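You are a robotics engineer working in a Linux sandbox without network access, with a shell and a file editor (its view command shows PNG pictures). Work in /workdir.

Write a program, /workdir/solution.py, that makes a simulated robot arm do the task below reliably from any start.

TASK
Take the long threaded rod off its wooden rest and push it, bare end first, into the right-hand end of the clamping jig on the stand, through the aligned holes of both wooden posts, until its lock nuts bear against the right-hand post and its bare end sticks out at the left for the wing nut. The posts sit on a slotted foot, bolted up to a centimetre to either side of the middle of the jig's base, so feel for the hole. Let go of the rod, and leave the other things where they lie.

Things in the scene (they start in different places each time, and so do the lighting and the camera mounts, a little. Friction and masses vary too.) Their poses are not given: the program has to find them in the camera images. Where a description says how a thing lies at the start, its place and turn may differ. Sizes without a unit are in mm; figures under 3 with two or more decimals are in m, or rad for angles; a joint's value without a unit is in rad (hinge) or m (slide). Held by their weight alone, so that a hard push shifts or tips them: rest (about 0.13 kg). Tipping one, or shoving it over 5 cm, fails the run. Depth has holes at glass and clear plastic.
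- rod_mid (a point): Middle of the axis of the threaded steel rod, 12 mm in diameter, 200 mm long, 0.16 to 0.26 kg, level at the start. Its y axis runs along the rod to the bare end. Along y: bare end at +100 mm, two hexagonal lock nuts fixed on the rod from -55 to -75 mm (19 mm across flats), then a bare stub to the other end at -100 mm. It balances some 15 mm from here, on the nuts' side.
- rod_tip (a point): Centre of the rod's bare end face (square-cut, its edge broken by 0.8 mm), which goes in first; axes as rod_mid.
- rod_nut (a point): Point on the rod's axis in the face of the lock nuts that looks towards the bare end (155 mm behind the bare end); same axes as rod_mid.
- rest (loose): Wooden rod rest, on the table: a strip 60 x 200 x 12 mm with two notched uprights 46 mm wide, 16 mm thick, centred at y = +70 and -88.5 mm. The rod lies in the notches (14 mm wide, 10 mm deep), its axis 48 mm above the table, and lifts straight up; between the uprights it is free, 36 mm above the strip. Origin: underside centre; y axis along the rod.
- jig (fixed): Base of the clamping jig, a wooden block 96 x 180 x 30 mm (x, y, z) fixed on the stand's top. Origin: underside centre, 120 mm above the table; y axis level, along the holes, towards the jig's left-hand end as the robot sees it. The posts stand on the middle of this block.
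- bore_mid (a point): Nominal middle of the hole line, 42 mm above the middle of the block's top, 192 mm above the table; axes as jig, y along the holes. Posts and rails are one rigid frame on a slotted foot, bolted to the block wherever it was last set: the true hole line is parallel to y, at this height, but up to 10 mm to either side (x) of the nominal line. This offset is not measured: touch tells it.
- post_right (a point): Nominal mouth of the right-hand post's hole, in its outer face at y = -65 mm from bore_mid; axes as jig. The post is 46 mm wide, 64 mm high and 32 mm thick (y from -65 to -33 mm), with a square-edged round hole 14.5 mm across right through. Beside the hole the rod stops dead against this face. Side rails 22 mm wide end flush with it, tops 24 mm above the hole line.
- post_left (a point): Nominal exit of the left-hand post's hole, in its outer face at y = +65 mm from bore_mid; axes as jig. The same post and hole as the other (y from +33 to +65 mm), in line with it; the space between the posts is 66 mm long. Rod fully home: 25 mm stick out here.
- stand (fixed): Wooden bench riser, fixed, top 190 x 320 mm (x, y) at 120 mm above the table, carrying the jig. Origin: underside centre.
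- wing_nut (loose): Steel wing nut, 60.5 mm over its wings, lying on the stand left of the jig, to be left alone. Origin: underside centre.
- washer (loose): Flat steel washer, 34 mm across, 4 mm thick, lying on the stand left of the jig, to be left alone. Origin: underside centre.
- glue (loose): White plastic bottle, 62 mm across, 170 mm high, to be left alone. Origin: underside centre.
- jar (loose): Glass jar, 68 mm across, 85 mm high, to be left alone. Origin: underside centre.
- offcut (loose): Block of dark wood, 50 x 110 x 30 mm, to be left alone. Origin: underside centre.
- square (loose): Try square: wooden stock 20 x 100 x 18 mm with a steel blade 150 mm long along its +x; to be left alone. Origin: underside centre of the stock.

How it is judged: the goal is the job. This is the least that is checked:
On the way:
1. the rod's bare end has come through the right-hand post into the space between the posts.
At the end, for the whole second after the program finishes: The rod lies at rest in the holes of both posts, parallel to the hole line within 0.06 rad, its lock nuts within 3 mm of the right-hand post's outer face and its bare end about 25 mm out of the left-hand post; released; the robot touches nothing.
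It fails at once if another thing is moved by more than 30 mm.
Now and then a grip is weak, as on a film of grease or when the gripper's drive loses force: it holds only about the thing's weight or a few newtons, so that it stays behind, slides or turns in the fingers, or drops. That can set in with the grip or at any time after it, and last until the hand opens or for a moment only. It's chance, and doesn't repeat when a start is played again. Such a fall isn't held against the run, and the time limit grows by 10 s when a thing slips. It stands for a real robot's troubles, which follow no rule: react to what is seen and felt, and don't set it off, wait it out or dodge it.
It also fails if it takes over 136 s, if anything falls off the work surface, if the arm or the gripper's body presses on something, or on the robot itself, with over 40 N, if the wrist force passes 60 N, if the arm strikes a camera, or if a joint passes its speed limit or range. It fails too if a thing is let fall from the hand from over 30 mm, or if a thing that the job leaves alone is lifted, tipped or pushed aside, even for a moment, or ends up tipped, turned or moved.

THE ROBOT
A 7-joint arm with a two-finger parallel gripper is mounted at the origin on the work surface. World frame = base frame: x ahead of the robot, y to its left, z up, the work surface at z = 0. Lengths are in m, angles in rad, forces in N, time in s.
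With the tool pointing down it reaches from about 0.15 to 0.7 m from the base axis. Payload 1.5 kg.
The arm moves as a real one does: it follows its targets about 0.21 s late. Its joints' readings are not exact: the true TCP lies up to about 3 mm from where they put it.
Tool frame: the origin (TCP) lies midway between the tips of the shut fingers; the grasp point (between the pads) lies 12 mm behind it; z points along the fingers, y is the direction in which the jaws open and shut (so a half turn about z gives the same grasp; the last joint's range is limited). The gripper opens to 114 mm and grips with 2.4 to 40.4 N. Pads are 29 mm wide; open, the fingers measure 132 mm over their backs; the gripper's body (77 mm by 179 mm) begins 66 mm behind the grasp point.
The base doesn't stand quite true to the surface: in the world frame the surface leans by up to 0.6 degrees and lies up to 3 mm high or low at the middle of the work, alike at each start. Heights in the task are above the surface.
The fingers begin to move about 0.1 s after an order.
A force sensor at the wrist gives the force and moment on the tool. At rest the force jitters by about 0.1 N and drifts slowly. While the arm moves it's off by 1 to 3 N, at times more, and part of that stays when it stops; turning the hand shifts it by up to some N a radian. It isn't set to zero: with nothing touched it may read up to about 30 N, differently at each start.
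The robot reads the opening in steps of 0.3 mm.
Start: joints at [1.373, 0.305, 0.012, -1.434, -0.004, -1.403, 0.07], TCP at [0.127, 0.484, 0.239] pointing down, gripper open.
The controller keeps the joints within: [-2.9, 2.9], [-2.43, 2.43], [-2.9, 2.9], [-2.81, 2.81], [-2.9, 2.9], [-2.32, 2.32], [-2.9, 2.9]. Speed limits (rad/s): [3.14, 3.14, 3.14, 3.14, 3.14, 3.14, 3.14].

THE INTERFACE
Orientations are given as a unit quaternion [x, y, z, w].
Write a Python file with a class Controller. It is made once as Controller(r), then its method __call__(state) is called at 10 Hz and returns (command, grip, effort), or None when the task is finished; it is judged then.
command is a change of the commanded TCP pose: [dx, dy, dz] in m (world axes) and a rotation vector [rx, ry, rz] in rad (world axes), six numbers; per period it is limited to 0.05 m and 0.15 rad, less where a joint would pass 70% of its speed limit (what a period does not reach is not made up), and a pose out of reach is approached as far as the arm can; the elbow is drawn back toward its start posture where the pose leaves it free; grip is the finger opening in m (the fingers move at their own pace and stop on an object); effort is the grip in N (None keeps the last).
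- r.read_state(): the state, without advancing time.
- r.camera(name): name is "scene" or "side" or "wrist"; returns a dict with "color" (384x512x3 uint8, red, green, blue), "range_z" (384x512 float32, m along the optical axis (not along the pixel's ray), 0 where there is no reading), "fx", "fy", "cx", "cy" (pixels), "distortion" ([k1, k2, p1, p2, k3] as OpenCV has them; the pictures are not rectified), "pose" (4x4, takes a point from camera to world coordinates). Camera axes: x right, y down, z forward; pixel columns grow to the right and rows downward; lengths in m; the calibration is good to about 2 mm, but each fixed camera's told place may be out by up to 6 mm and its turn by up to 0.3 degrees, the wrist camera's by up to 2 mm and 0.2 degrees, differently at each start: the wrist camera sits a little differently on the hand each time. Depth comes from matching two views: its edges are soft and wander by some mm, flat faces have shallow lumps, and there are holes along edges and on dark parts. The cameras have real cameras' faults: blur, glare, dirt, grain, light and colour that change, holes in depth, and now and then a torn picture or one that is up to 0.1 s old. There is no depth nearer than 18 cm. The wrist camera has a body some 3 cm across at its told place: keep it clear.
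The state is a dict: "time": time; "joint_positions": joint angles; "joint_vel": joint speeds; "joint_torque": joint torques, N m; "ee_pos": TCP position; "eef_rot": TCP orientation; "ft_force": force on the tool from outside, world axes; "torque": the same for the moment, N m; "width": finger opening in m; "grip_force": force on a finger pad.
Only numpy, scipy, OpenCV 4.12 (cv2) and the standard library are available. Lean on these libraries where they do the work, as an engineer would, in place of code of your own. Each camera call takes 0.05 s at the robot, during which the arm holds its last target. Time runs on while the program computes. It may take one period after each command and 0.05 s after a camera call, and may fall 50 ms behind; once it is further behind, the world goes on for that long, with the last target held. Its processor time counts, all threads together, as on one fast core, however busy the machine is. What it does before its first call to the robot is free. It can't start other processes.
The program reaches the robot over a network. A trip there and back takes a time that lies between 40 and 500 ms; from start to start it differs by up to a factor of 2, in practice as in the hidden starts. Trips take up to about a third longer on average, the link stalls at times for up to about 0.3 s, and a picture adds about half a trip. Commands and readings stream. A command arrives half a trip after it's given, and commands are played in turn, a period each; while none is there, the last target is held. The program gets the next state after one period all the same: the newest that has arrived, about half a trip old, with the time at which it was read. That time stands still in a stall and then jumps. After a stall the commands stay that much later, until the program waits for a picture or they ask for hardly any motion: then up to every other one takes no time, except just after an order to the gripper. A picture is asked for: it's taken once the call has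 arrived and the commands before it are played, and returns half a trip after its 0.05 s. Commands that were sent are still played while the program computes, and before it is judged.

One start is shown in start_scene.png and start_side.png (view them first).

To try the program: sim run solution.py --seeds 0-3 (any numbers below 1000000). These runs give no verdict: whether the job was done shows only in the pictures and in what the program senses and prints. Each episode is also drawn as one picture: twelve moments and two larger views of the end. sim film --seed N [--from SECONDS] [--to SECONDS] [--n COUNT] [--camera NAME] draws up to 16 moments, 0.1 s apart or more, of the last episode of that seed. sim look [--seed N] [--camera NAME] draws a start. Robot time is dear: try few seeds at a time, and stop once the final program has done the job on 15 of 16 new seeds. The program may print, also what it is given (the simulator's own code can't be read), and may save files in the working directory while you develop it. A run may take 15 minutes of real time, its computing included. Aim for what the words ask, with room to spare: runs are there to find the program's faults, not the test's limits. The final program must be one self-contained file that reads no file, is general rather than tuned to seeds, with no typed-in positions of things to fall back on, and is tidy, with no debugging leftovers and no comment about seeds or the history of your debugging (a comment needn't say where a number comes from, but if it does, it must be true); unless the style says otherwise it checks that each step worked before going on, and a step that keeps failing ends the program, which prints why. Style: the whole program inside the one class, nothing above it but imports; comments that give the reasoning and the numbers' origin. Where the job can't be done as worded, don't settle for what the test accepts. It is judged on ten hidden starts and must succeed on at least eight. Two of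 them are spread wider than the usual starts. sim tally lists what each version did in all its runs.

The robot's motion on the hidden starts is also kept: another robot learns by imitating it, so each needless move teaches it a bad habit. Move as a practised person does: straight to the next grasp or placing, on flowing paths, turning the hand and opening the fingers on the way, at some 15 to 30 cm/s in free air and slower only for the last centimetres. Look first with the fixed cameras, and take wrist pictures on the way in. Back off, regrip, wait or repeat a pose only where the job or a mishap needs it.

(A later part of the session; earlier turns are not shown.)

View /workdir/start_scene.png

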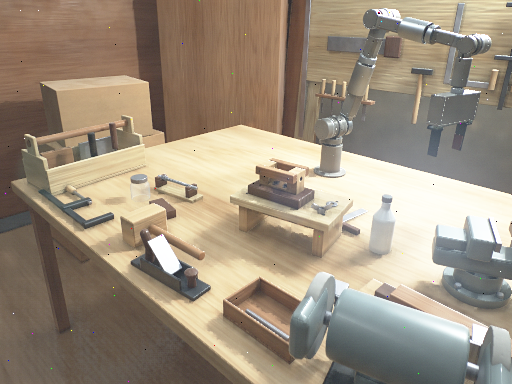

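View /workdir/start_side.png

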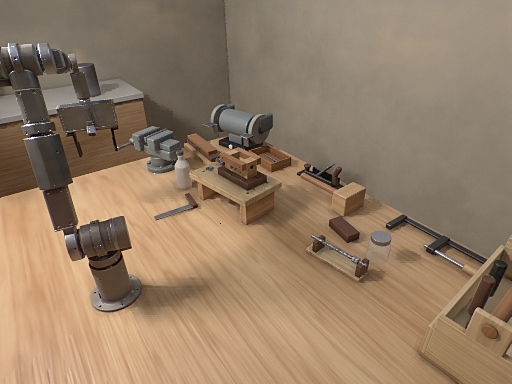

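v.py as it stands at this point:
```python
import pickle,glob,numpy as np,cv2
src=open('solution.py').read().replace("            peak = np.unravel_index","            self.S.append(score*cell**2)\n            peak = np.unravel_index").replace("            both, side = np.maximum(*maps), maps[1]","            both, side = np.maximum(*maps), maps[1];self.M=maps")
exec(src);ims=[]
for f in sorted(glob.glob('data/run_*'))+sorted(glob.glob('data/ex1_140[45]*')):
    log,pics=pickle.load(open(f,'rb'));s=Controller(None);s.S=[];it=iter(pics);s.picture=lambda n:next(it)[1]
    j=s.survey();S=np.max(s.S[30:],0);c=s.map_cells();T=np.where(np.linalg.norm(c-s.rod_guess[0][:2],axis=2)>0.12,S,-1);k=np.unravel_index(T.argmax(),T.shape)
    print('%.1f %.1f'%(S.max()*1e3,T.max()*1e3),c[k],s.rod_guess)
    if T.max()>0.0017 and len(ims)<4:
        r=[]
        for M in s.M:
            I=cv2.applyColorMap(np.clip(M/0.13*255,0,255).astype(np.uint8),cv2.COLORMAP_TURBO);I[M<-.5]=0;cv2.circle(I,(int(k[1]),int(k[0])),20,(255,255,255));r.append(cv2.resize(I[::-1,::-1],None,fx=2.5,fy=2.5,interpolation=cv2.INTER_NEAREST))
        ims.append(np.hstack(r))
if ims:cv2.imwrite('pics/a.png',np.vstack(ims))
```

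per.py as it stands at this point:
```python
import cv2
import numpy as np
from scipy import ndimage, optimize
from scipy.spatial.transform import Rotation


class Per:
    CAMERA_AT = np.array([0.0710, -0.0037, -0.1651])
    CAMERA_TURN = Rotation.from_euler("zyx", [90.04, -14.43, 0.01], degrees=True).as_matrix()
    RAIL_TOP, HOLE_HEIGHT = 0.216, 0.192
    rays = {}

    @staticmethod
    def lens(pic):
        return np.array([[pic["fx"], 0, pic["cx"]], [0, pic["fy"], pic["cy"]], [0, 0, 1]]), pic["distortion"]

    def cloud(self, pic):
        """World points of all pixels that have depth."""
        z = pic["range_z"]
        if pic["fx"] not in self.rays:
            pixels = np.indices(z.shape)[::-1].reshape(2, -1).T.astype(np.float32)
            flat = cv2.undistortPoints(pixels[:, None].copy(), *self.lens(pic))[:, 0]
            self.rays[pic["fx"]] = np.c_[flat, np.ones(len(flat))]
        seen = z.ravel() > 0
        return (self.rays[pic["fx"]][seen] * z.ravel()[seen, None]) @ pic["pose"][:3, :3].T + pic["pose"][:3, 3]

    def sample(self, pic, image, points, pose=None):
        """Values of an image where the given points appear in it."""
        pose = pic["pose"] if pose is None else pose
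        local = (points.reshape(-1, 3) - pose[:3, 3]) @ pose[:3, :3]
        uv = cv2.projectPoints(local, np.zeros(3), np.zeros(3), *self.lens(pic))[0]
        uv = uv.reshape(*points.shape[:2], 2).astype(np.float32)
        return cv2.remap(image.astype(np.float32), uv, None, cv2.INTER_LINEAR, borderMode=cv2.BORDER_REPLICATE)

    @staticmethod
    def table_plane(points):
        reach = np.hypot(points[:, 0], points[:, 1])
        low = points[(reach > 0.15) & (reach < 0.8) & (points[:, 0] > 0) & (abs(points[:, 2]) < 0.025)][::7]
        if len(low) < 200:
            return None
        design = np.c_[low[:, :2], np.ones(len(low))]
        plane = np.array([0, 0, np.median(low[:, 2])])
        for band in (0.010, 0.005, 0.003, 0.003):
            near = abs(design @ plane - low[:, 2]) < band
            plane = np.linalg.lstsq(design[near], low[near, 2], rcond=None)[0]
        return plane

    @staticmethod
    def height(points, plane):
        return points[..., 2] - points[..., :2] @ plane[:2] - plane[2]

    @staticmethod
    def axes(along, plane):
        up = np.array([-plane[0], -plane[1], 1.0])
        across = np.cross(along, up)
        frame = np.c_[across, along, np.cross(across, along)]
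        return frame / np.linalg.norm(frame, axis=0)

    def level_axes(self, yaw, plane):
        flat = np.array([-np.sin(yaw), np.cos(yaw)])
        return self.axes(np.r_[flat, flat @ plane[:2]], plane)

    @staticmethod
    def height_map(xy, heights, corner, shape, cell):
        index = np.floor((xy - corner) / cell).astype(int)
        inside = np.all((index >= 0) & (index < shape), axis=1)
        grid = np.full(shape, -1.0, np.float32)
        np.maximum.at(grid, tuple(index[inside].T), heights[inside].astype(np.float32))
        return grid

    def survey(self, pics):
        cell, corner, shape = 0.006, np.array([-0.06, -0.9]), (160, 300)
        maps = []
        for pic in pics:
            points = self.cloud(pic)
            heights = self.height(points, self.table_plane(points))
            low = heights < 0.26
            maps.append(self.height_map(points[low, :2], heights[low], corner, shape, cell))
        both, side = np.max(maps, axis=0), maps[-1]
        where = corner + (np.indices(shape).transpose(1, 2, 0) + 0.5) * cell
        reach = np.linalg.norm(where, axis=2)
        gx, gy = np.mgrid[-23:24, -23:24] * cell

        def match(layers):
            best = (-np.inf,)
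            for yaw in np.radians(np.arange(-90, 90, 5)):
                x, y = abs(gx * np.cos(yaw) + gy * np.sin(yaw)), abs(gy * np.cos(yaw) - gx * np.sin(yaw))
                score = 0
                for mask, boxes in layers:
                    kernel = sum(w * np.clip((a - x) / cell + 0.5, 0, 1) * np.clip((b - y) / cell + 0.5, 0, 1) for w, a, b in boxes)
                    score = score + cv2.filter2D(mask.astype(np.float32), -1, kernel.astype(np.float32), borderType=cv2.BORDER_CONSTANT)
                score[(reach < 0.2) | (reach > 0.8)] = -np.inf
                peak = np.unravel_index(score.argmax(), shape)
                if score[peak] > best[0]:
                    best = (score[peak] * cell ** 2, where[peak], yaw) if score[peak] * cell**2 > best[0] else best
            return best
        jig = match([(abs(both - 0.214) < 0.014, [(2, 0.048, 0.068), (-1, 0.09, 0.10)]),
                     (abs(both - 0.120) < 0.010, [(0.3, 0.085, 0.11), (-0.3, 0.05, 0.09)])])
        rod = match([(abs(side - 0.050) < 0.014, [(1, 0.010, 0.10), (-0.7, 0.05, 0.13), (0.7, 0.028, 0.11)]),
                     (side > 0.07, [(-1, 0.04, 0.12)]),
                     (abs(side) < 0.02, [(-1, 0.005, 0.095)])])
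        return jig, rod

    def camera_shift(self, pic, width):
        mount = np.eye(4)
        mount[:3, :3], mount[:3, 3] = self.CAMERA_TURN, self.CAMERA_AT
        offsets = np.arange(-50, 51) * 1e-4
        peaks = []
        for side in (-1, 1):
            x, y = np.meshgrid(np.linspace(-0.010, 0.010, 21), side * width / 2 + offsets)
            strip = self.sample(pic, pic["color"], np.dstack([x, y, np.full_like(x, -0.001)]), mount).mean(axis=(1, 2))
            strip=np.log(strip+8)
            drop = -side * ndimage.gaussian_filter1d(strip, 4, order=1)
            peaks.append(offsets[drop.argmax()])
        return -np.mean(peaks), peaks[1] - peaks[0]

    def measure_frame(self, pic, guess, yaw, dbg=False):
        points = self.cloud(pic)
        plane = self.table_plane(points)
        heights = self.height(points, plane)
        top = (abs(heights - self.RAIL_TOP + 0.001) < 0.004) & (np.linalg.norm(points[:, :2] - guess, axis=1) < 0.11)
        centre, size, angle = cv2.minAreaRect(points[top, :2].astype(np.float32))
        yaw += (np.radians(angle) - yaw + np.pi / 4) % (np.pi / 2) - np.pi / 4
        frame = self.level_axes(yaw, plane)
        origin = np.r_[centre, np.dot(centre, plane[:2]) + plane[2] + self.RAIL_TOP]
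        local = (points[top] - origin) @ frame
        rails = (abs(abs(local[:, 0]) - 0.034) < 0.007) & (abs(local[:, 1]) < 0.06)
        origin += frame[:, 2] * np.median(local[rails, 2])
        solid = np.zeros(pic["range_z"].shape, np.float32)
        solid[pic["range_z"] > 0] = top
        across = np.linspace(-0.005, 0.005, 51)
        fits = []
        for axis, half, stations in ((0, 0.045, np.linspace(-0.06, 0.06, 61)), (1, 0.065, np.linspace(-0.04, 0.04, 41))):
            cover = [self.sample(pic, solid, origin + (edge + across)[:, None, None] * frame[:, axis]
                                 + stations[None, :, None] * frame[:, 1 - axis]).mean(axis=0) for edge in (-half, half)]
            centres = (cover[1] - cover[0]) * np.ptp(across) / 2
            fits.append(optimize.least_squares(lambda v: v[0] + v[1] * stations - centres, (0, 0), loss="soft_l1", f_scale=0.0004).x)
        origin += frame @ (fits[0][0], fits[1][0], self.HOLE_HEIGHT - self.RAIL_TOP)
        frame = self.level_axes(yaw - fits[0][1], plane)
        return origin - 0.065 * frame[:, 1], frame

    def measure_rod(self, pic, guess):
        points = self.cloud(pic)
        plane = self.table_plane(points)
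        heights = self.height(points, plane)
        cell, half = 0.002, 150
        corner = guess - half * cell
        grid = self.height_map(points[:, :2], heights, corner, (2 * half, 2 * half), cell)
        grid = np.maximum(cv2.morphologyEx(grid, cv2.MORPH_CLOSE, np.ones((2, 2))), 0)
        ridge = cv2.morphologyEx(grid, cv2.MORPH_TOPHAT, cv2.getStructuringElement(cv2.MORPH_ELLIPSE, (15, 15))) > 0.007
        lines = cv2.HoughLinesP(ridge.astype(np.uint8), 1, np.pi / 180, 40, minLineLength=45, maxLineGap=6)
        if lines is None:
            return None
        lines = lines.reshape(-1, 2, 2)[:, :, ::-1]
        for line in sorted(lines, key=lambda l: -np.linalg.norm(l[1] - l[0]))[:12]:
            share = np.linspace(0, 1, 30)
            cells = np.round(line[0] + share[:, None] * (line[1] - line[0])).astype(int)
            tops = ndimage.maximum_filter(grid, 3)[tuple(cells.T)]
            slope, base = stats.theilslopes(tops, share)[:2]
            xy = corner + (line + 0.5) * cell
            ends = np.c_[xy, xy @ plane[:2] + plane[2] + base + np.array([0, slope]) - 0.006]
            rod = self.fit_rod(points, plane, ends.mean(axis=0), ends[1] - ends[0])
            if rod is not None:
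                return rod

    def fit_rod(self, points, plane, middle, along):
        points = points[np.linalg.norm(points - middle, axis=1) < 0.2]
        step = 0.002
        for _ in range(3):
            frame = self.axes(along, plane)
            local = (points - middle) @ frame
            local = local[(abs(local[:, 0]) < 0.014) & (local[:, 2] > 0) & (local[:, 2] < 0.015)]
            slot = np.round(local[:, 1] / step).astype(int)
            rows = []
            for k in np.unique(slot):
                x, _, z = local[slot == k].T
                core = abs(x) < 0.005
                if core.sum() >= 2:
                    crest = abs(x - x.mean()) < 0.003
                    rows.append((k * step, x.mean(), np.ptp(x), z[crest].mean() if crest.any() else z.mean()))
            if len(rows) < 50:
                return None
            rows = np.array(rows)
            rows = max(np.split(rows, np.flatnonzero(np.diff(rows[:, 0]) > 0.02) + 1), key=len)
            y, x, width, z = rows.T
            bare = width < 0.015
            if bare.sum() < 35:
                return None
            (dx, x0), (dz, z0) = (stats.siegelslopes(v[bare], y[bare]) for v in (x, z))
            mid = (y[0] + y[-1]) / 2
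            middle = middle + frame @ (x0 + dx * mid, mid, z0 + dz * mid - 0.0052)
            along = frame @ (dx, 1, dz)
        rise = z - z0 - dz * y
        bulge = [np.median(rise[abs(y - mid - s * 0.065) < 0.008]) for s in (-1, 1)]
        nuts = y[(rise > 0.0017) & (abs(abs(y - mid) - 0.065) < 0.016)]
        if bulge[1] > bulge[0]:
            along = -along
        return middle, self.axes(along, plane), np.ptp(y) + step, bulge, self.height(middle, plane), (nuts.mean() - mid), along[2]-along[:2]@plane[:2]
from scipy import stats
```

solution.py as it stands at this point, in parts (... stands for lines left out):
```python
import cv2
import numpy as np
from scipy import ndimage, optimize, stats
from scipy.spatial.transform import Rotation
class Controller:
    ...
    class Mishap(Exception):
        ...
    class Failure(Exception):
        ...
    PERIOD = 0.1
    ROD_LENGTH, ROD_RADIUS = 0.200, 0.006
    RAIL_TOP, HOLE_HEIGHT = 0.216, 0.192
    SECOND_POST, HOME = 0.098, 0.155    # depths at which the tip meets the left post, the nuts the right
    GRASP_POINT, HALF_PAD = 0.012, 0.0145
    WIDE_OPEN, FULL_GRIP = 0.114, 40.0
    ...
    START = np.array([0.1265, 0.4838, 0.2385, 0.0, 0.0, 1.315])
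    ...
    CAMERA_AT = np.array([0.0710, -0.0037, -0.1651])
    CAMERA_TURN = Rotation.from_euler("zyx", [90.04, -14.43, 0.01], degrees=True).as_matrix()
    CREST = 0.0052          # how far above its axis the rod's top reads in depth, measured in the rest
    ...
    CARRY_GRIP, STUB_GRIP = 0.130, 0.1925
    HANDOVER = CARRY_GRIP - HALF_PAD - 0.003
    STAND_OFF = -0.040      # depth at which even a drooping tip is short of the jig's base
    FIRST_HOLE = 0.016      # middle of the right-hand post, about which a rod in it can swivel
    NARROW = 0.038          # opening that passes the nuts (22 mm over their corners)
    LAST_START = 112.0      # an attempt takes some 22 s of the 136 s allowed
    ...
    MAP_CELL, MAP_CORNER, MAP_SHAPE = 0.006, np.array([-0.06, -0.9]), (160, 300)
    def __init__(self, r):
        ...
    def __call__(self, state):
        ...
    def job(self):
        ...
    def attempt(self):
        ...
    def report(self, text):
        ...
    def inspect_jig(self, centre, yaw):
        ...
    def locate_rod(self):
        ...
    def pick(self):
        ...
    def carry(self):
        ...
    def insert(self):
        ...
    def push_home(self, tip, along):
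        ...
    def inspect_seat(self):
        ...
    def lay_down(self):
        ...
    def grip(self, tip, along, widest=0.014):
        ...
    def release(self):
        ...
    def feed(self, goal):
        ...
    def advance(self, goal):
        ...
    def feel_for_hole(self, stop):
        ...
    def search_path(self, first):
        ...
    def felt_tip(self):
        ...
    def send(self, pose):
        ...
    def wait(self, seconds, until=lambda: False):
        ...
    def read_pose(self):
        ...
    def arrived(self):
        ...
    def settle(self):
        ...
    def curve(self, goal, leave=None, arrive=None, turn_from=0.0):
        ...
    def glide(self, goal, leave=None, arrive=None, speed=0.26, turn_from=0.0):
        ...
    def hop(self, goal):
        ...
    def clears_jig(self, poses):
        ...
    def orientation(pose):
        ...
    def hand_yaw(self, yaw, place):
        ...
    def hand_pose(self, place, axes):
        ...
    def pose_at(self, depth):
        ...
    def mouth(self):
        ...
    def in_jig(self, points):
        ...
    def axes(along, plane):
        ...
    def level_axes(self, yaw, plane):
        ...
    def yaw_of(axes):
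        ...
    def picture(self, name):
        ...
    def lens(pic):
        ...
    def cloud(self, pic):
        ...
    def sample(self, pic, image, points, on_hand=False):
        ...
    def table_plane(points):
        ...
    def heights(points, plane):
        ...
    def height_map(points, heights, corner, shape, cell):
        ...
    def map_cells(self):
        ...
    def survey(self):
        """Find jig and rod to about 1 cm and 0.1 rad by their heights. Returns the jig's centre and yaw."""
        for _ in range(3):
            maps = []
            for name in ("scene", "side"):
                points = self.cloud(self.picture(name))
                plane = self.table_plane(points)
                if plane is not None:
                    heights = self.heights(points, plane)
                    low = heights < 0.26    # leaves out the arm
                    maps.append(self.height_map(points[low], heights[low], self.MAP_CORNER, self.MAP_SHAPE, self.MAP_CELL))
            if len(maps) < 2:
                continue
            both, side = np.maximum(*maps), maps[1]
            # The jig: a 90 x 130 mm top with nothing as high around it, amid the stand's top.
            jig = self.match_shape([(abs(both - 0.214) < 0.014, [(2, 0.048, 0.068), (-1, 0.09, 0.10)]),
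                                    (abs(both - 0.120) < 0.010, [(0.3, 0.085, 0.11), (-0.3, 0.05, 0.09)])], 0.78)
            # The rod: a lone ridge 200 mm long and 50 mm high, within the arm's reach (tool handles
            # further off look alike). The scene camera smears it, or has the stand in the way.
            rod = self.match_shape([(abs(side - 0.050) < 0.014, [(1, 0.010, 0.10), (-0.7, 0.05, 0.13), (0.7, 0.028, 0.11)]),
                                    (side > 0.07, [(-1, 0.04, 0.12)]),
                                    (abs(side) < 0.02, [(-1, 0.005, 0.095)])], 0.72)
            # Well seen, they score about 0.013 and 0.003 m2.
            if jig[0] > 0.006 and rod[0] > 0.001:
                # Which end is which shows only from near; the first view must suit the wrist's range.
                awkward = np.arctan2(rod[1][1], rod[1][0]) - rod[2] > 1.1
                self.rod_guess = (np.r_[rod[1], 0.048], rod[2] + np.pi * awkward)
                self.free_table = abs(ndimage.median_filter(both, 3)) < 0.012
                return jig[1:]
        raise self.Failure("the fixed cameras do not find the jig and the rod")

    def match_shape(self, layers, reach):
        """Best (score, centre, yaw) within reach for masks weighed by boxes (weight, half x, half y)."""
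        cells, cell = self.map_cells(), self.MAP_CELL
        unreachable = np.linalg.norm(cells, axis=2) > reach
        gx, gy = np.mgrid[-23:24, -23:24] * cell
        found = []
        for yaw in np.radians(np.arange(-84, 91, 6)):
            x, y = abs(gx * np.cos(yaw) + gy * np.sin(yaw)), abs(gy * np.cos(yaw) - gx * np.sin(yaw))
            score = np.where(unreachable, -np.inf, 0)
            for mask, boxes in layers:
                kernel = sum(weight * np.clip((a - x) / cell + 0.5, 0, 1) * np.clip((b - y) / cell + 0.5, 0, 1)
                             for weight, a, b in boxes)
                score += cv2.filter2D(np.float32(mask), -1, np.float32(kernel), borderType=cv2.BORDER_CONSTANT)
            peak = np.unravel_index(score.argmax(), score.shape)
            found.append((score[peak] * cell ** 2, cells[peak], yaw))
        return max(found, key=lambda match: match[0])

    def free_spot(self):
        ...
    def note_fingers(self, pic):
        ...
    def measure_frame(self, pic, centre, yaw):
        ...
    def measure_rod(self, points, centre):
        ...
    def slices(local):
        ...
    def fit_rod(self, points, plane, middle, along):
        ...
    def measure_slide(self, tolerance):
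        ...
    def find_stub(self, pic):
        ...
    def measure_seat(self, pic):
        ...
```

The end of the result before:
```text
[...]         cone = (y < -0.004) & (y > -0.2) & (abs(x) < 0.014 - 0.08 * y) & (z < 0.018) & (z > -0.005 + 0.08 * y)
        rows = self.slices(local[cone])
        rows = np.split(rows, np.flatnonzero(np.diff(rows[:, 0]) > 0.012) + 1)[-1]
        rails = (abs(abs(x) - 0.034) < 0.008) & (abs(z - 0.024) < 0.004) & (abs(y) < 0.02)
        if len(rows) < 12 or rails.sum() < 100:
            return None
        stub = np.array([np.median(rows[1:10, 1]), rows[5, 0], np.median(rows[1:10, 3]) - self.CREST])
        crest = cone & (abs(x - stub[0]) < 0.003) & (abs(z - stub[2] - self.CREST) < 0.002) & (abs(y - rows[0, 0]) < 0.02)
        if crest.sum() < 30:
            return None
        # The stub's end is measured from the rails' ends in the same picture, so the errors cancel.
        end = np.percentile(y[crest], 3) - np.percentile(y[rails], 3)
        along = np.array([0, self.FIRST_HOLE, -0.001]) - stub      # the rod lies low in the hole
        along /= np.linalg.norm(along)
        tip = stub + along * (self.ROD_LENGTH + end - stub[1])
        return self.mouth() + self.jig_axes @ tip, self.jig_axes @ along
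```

```bash
cd /workdir; python3 - <<'E'
import cv2,glob,numpy as np
fs=sorted(glob.glob('pics/film_57_1*')+glob.glob('pics/film_65_1*'),key=lambda f:f[-7:])
ims=[]
for f in fs:
    I=cv2.imread(f);a=I[675+190:675+400,220:400];b=cv2.resize(I[675+60:675+360,740:1160],(294,210))
    t=np.hstack([a,b]);cv2.putText(t,f[-7:-4],(3,18),0,.6,(0,255,255),2);ims.append(t)
cv2.imwrite('pics/a.png',np.vstack([np.hstack(ims[i:i+4]) for i in range(0,16,4)]))
E
cat > cap2.py <<'E'
import pickle
class Controller:
    def __init__(s,r): s.r=r
    def __call__(s,st):
        p=[(n,s.r.camera(n)) for n in('scene','side')]
        pickle.dump(([],p),open('/workdir/data/two_%d.pkl'%int(p[0][1]['pose'][0,3]*1e6),'wb'))
E
sim run cap2.py --seeds 104; sed -i "s#sorted(glob.glob('data/ex1_140\[45\]\*'))#sorted(glob.glob('data/two_*'))#; s#pics/a.png#pics/b.png#" v.py; python3 v.py | tail -1
```

View /workdir/pics/a.png

```text
seed 104: ran (2.59 s)
  peaks (forces smoothed over 0.04 s; joint_speed as a share of its limit): {'wrist_N': 0.28, 'joint_speed': 0.0}
1 run
2.5 2.4 [ 0.561 -0.147] (array([ 0.681, -0.081,  0.048]), np.float64(-0.10471975511965978))
```

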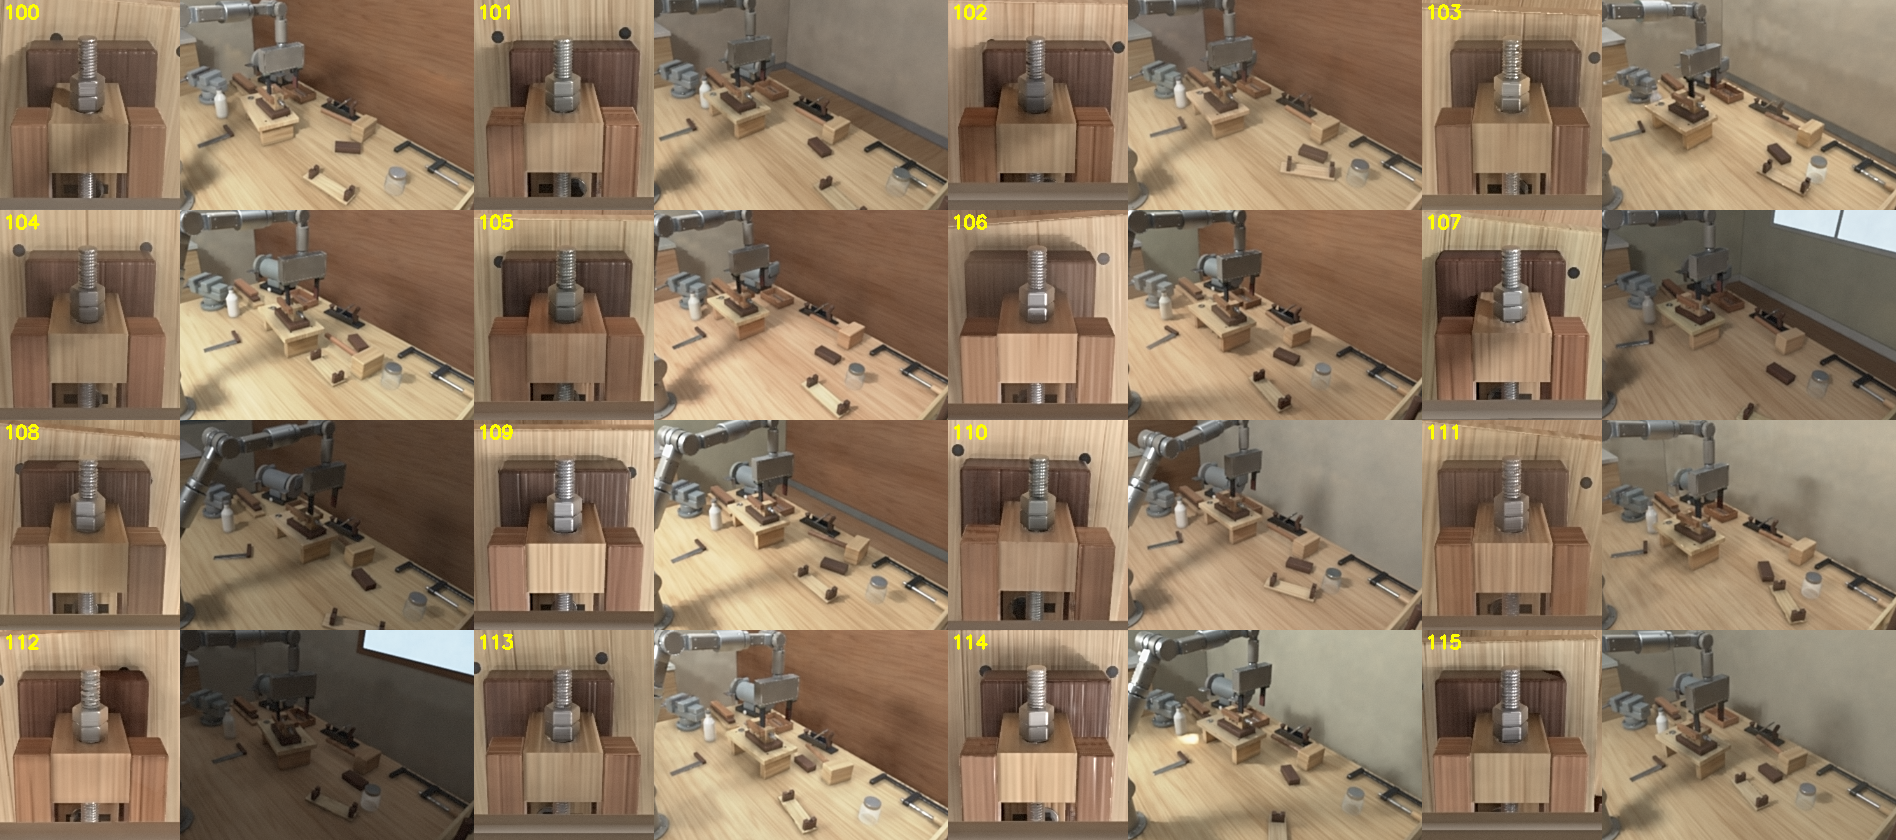

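```bash
cd /workdir; cat > t.py <<'E'
import pickle,glob,numpy as np,cv2
src=open('solution.py').read().replace("            peak = np.unravel_index","            self.S.append(score*cell**2)\n            peak = np.unravel_index").replace("            both, side = np.maximum(*maps), maps[1]","            both, side = np.maximum(*maps), maps[1];self.M=maps")
exec(src);D=[]
for f in sorted(glob.glob('data/run_*'))+sorted(glob.glob('data/ex1_140[45]*'))+glob.glob('data/two_*'):
    log,pics=pickle.load(open(f,'rb'));s=Controller(None);s.S=[];it=iter(pics);s.picture=lambda n:next(it)[1]
    s.survey();D.append((s.M,np.array([.561,-.147]) if 'two' in f else s.rod_guess[0][:2]))
ridge=lambda h:(abs(h-0.050)<0.014,[(1,0.010,0.10),(-0.7,0.05,0.13),(0.7,0.028,0.11)])
V={'old':lambda h,b:[ridge(h),(h>0.07,[(-1,.04,.12)]),(abs(h)<.02,[(-1,.005,.095)])],
'strip':lambda h,b:[ridge(h),(h>0.07,[(-1,.04,.12)]),(abs(h)<.02,[(-1,.005,.095)]),(abs(h)<.006,[(-1,.028,.09)])],
'strip2':lambda h,b:[ridge(h),(h>0.07,[(-1,.04,.135)]),(abs(h)<.02,[(-1,.005,.095)]),(abs(h)<.006,[(-1,.028,.09)]),(abs(h-.013)<.006,[(.5,.03,.09)])],
'upr':lambda h,b:[(abs(h-0.050)<0.014,[(1,.008,.10),(1,.025,.092),(-1,.025,.06),(-0.7,0.05,0.13),(0.7,0.028,0.11)]),(h>0.07,[(-1,.04,.12)]),(abs(h)<.02,[(-1,.005,.095)]),(abs(h)<.006,[(-1,.028,.09)])],
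}
c=s.map_cells()
for k,v in V.items():
    T=[];R=[];E=[]
    for M,t in D:
        s.S=[];m=s.match_shape(v(M[1],np.maximum(*M)),0.86);S=np.max(s.S,0);d=np.linalg.norm(c-t,axis=2)
        T.append(S[d<.03].max()*1e3);R.append(S[d>.12].max()*1e3);E.append(np.linalg.norm(m[1]-t)*1e3)
    print(k,'\n true',np.round(T,1),'\n rival',np.round(R,1),'\n shift',np.round(E))
E
python3 t.py
```

```text
old 
 true [3.  3.2 2.9 2.8 3.1 2.4 2.9 3.  3.1 3.  2.8 2.8 3.3 2.8 2.5 2.9 2.9 3.1
 2.4] 
 rival [2.7 2.1 2.  2.  1.9 1.1 2.5 0.6 1.8 2.3 2.3 2.4 2.  1.  1.5 2.2 2.3 1.
 2.5] 
 shift [  0.   0.   0.   0.   0.   0.   0.   0.   0.   0.   0.   0.   0.   0.
   0.   0.   0.   0. 137.]
strip 
 true [3.  3.2 2.9 2.8 3.1 2.4 2.9 3.  3.  2.9 2.8 2.8 3.3 2.8 2.4 2.9 2.9 3.1
 2.4] 
 rival [0.6 0.7 0.7 0.3 0.6 0.8 0.5 0.3 1.2 0.7 1.  0.3 0.5 0.3 0.7 0.7 1.  0.3
 1. ] 
 shift [0. 0. 0. 0. 0. 0. 0. 0. 0. 0. 0. 0. 0. 0. 0. 0. 0. 0. 0.]
strip2 
 true [5.3 4.8 4.4 4.5 5.  4.7 5.2 4.8 5.3 4.6 4.8 4.7 5.3 4.7 4.8 4.8 4.6 4.9
 3.2] 
 rival [1.  1.3 1.6 0.2 1.  1.3 0.4 0.9 1.5 0.9 1.6 0.3 0.5 1.  0.9 1.2 1.1 0.8
 1.4] 
 shift [ 0.  0. 13.  0.  6.  8.  0.  6.  0.  0.  0.  8.  0. 13.  0.  0.  8.  0.
 13.]
upr 
 true [5.  5.2 4.5 4.8 5.  4.2 4.5 5.  5.3 4.7 4.6 4.7 5.3 4.8 4.  4.6 4.8 5.
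 4.6] 
 rival [1.2 1.2 1.  0.9 1.1 1.2 0.9 0.6 1.5 1.3 1.5 1.1 0.9 0.7 1.  1.3 1.6 1.
 1.4] 
 shift [ 8.  6.  0.  6.  6.  0.  8.  6.  8.  0.  0.  0.  8.  0.  8.  6.  0. 12.
  0.]
```

```bash
cd /workdir; python3 - <<'E'
s=open('solution.py').read()
a=s.index("            # The rod: a lone ridge");b=s.index("                # Which end is which")
s=s[:a]+'''            # The rod: a lone ridge 200 mm long and 50 mm high. A tool's handle is that too, but it has
            # no uprights across its ends, and bare table beside it instead of the rest's strip. The
            # scene camera smears the rod, or has the stand in the way.
            ridge, uprights = [(1, 0.008, 0.10)], [(1, 0.025, 0.092), (-1, 0.025, 0.06)]
            surroundings = [(-0.7, 0.05, 0.13), (0.7, 0.028, 0.11)]
            rod = self.match_shape([(abs(side - 0.050) < 0.014, ridge + uprights + surroundings),
                                    (side > 0.07, [(-1, 0.04, 0.12)]),
                                    (abs(side) < 0.02, [(-1, 0.005, 0.095)]),
                                    (abs(side) < 0.006, [(-1, 0.028, 0.09)])])
            # Measured scores: jig about 0.013 m2, rod 0.005, their best rivals 0.003 and 0.0016.
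            if jig[0] > 0.006 and rod[0] > 0.002:
'''+s[b:]
for x,y in (("(-0.3, 0.05, 0.09)])], 0.78)","(-0.3, 0.05, 0.09)])])"),("def match_shape(self, layers, reach):","def match_shape(self, layers):"),("np.linalg.norm(cells, axis=2) > reach","np.linalg.norm(cells, axis=2) > 0.78")):
    assert s.count(x)==1;s=s.replace(x,y)
open('solution.py','w').write(s)
E
sim run solution.py --seeds 104,200-207 | grep -v -e printed -e drawn
```

```bash
cd /workdir; sim run solution.py --seeds 208-215 | grep -v -e printed -e drawn
```

```text
seed 104: ran (27.98 s, 0.59 s of it while the program computed)
  peaks (forces smoothed over 0.04 s; joint_speed as a share of its limit): {'wrist_N': 9.76, 'joint_speed': 0.27}
     26.5 s: the rod is home and the hand is clear
seed 200: ran (28.43 s, 0.51 s of it while the program computed)
  peaks (forces smoothed over 0.04 s; joint_speed as a share of its limit): {'wrist_N': 8.27, 'joint_speed': 0.43}
     26.9 s: the rod is home and the hand is clear
seed 201: ran (29.33 s, 0.61 s of it while the program computed)
  peaks (forces smoothed over 0.04 s; joint_speed as a share of its limit): {'wrist_N': 9.81, 'joint_speed': 0.37}
     27.8 s: the rod is home and the hand is clear
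seed 202: ran (28.62 s, 0.57 s of it while the program computed)
  peaks (forces smoothed over 0.04 s; joint_speed as a share of its limit): {'wrist_N': 7.81, 'joint_speed': 0.23}
     27.1 s: the rod is home and the hand is clear
seed 203: ran (28.25 s, 0.5 s of it while the program computed)
  peaks (forces smoothed over 0.04 s; joint_speed as a share of its limit): {'wrist_N': 9.74, 'joint_speed': 0.28}
     26.8 s: the rod is home and the hand is clear
seed 204: ran (32.04 s, 0.47 s of it while the program computed)
  peaks (forces smoothed over 0.04 s; joint_speed as a share of its limit): {'wrist_N': 10.38, 'joint_speed': 0.28}
     30.4 s: the rod is home and the hand is clear
seed 205: ran (28.71 s, 0.65 s of it while the program computed)
  peaks (forces smoothed over 0.04 s; joint_speed as a share of its limit): {'wrist_N': 6.26, 'joint_speed': 0.41}
     27.2 s: the rod is home and the hand is clear
seed 206: ran (28.48 s, 0.47 s of it while the program computed)
  peaks (forces smoothed over 0.04 s; joint_speed as a share of its limit): {'wrist_N': 11.07, 'joint_speed': 0.36}
     27.0 s: the rod is home and the hand is clear
seed 207: ran (29.99 s, 0.93 s of it while the program computed)
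  peaks (forces smoothed over 0.04 s; joint_speed as a share of its limit): {'wrist_N': 8.61, 'joint_speed': 0.25}
     28.5 s: the rod is home and the hand is clear
9 run
```

```text
seed 208: ran (27.82 s, 0.57 s of it while the program computed)
  peaks (forces smoothed over 0.04 s; joint_speed as a share of its limit): {'wrist_N': 7.88, 'joint_speed': 0.27}
     26.3 s: the rod is home and the hand is clear
seed 209: ran (26.99 s, 0.47 s of it while the program computed)
  peaks (forces smoothed over 0.04 s; joint_speed as a share of its limit): {'wrist_N': 7.42, 'joint_speed': 0.34}
     25.5 s: the rod is home and the hand is clear
seed 210: ran (28.64 s, 0.59 s of it while the program computed)
  peaks (forces smoothed over 0.04 s; joint_speed as a share of its limit): {'wrist_N': 9.51, 'joint_speed': 0.3}
     27.2 s: the rod is home and the hand is clear
seed 211: ran (26.09 s, 0.62 s of it while the program computed)
  peaks (forces smoothed over 0.04 s; joint_speed as a share of its limit): {'wrist_N': 8.25, 'joint_speed': 0.23}
     24.6 s: the rod is home and the hand is clear
seed 212: ran (29.77 s, 0.53 s of it while the program computed)
  peaks (forces smoothed over 0.04 s; joint_speed as a share of its limit): {'wrist_N': 8.4, 'joint_speed': 0.22}
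     28.2 s: the rod is home and the hand is clear
seed 213: ran (31.83 s, 0.52 s of it while the program computed)
  peaks (forces smoothed over 0.04 s; joint_speed as a share of its limit): {'wrist_N': 8.27, 'joint_speed': 0.31}
     30.3 s: the rod is home and the hand is clear
seed 214: ran (26.77 s, 0.58 s of it while the program computed)
  peaks (forces smoothed over 0.04 s; joint_speed as a share of its limit): {'wrist_N': 7.05, 'joint_speed': 0.22}
     25.3 s: the rod is home and the hand is clear
seed 215: ran (27.52 s, 0.66 s of it while the program computed)
  peaks (forces smoothed over 0.04 s; joint_speed as a share of its limit): {'wrist_N': 8.41, 'joint_speed': 0.27}
     26.1 s: the rod is home and the hand is clear
8 run
```

```bash
cd /workdir; python3 - <<'E'
import cv2,glob,numpy as np
fs=sorted(glob.glob('pics/film_*_2[01][0-9].png'),key=lambda f:f[-7:]);print(len(fs))
ims=[]
for f in fs:
    I=cv2.imread(f);a=I[675+190:675+400,220:400];b=cv2.resize(I[450+75:450+160,900+115:900+215],(247,210),interpolation=cv2.INTER_CUBIC)
    t=np.hstack([a,b]);cv2.putText(t,f[-7:-4],(3,18),0,.6,(0,255,255),2);ims.append(t)
cv2.imwrite('pics/a.png',np.vstack([np.hstack(ims[i:i+4]) for i in range(0,16,4)]))
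E
sim tally | tail -25; grep -n -i -e seed -e debug -e pickle -e 'open(' solution.py
```

View /workdir/pics/a.png

```text
16
version 1, cap.py: 6 runs, on seeds 0-5; peak wrist force 0 N, highest fall 0 mm, largest shift of a thing to be left alone 0 mm
version 2, ex1.py: 6 runs, on seeds 0-5; peak wrist force 2 N, highest fall 0 mm, largest shift of a thing to be left alone 0 mm
version 3, ex2.py: 2 runs, on seeds 0-1; peak wrist force 10 N, highest fall 0 mm, largest shift of a thing to be left alone 3 mm
version 4, dev.py: 4 runs, on seeds 2-5; peak wrist force 54 N, highest fall 42 mm, largest shift of a thing to be left alone 2 mm
version 5, dev.py: 4 runs, on seeds 2-5; peak wrist force 10 N, highest fall 0 mm, largest shift of a thing to be left alone 2 mm
version 6, dev.py: 6 runs, on seeds 0-5; peak wrist force 41 N, highest fall 114 mm, largest shift of a thing to be left alone 2 mm
version 7, dev.py: 5 runs, on seeds 0-4; peak wrist force 12 N, highest fall 2 mm, largest shift of a thing to be left alone 2 mm
version 8, dev.py: 12 runs, on seeds 10-21; peak wrist force 10 N, highest fall 0 mm, largest shift of a thing to be left alone 3 mm
version 9, dev.py: 4 runs, on seeds 0-1,4-5; peak wrist force 11 N, highest fall 0 mm, largest shift of a thing to be left alone 1 mm
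version 10, solution.py: 16 runs, on seeds 100-115; peak wrist force 10 N, highest fall 0 mm, largest shift of a thing to be left alone 6 mm
version 11, cap2.py: 1 runs, on seeds 104; peak wrist force 0 N, highest fall 0 mm, largest shift of a thing to be left alone 0 mm
version 12, solution.py as it stands: 17 runs, on seeds 104,200-215; peak wrist force 11 N, highest fall 0 mm, largest shift of a thing to be left alone 3 mm
```

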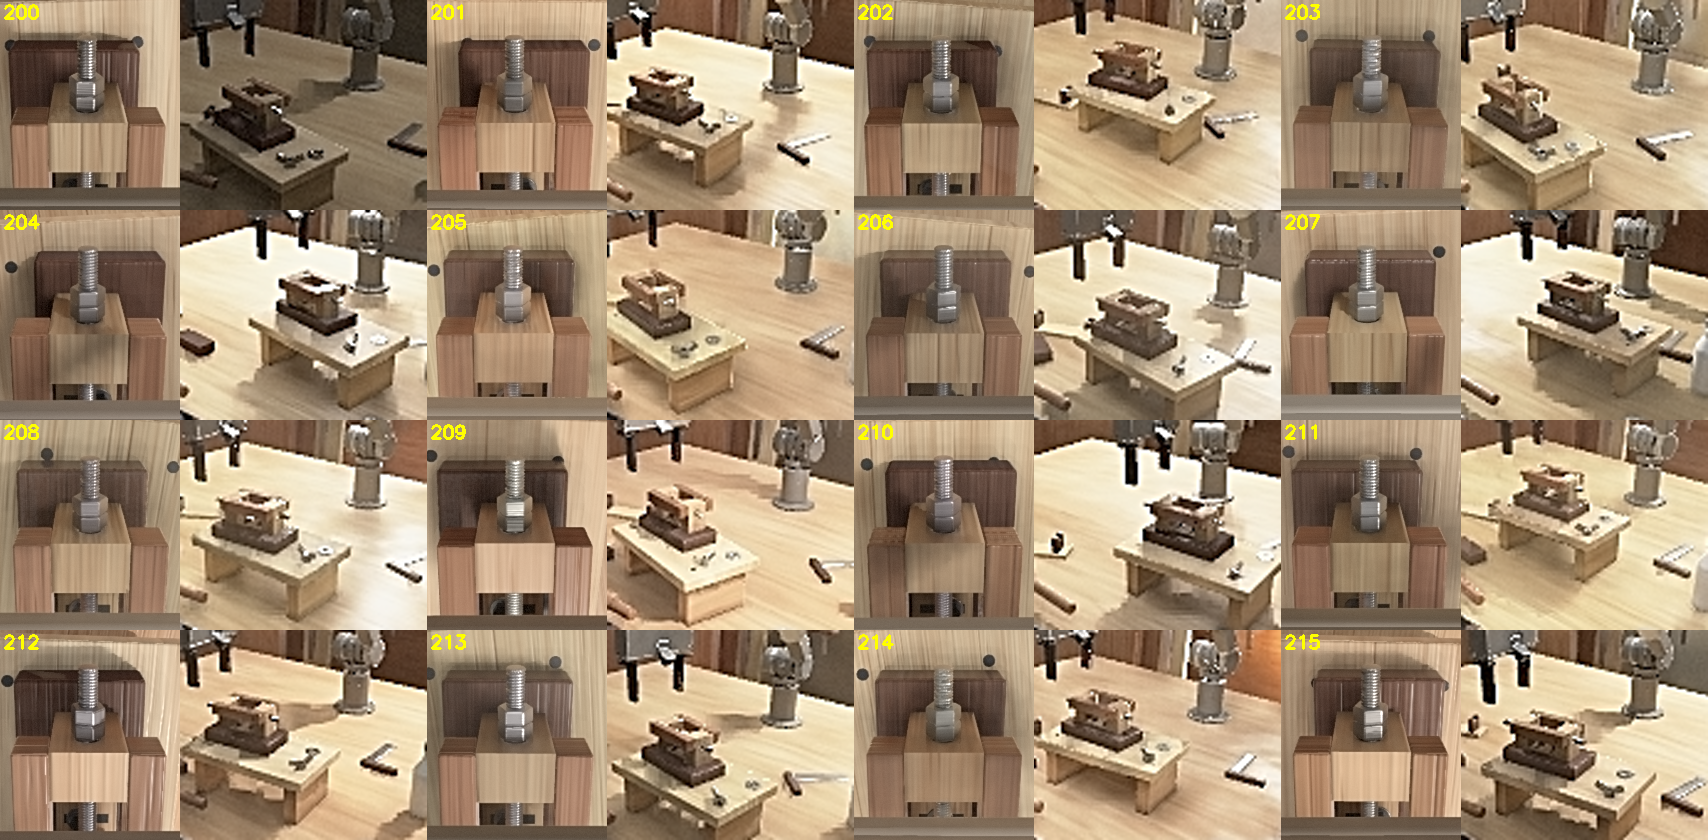

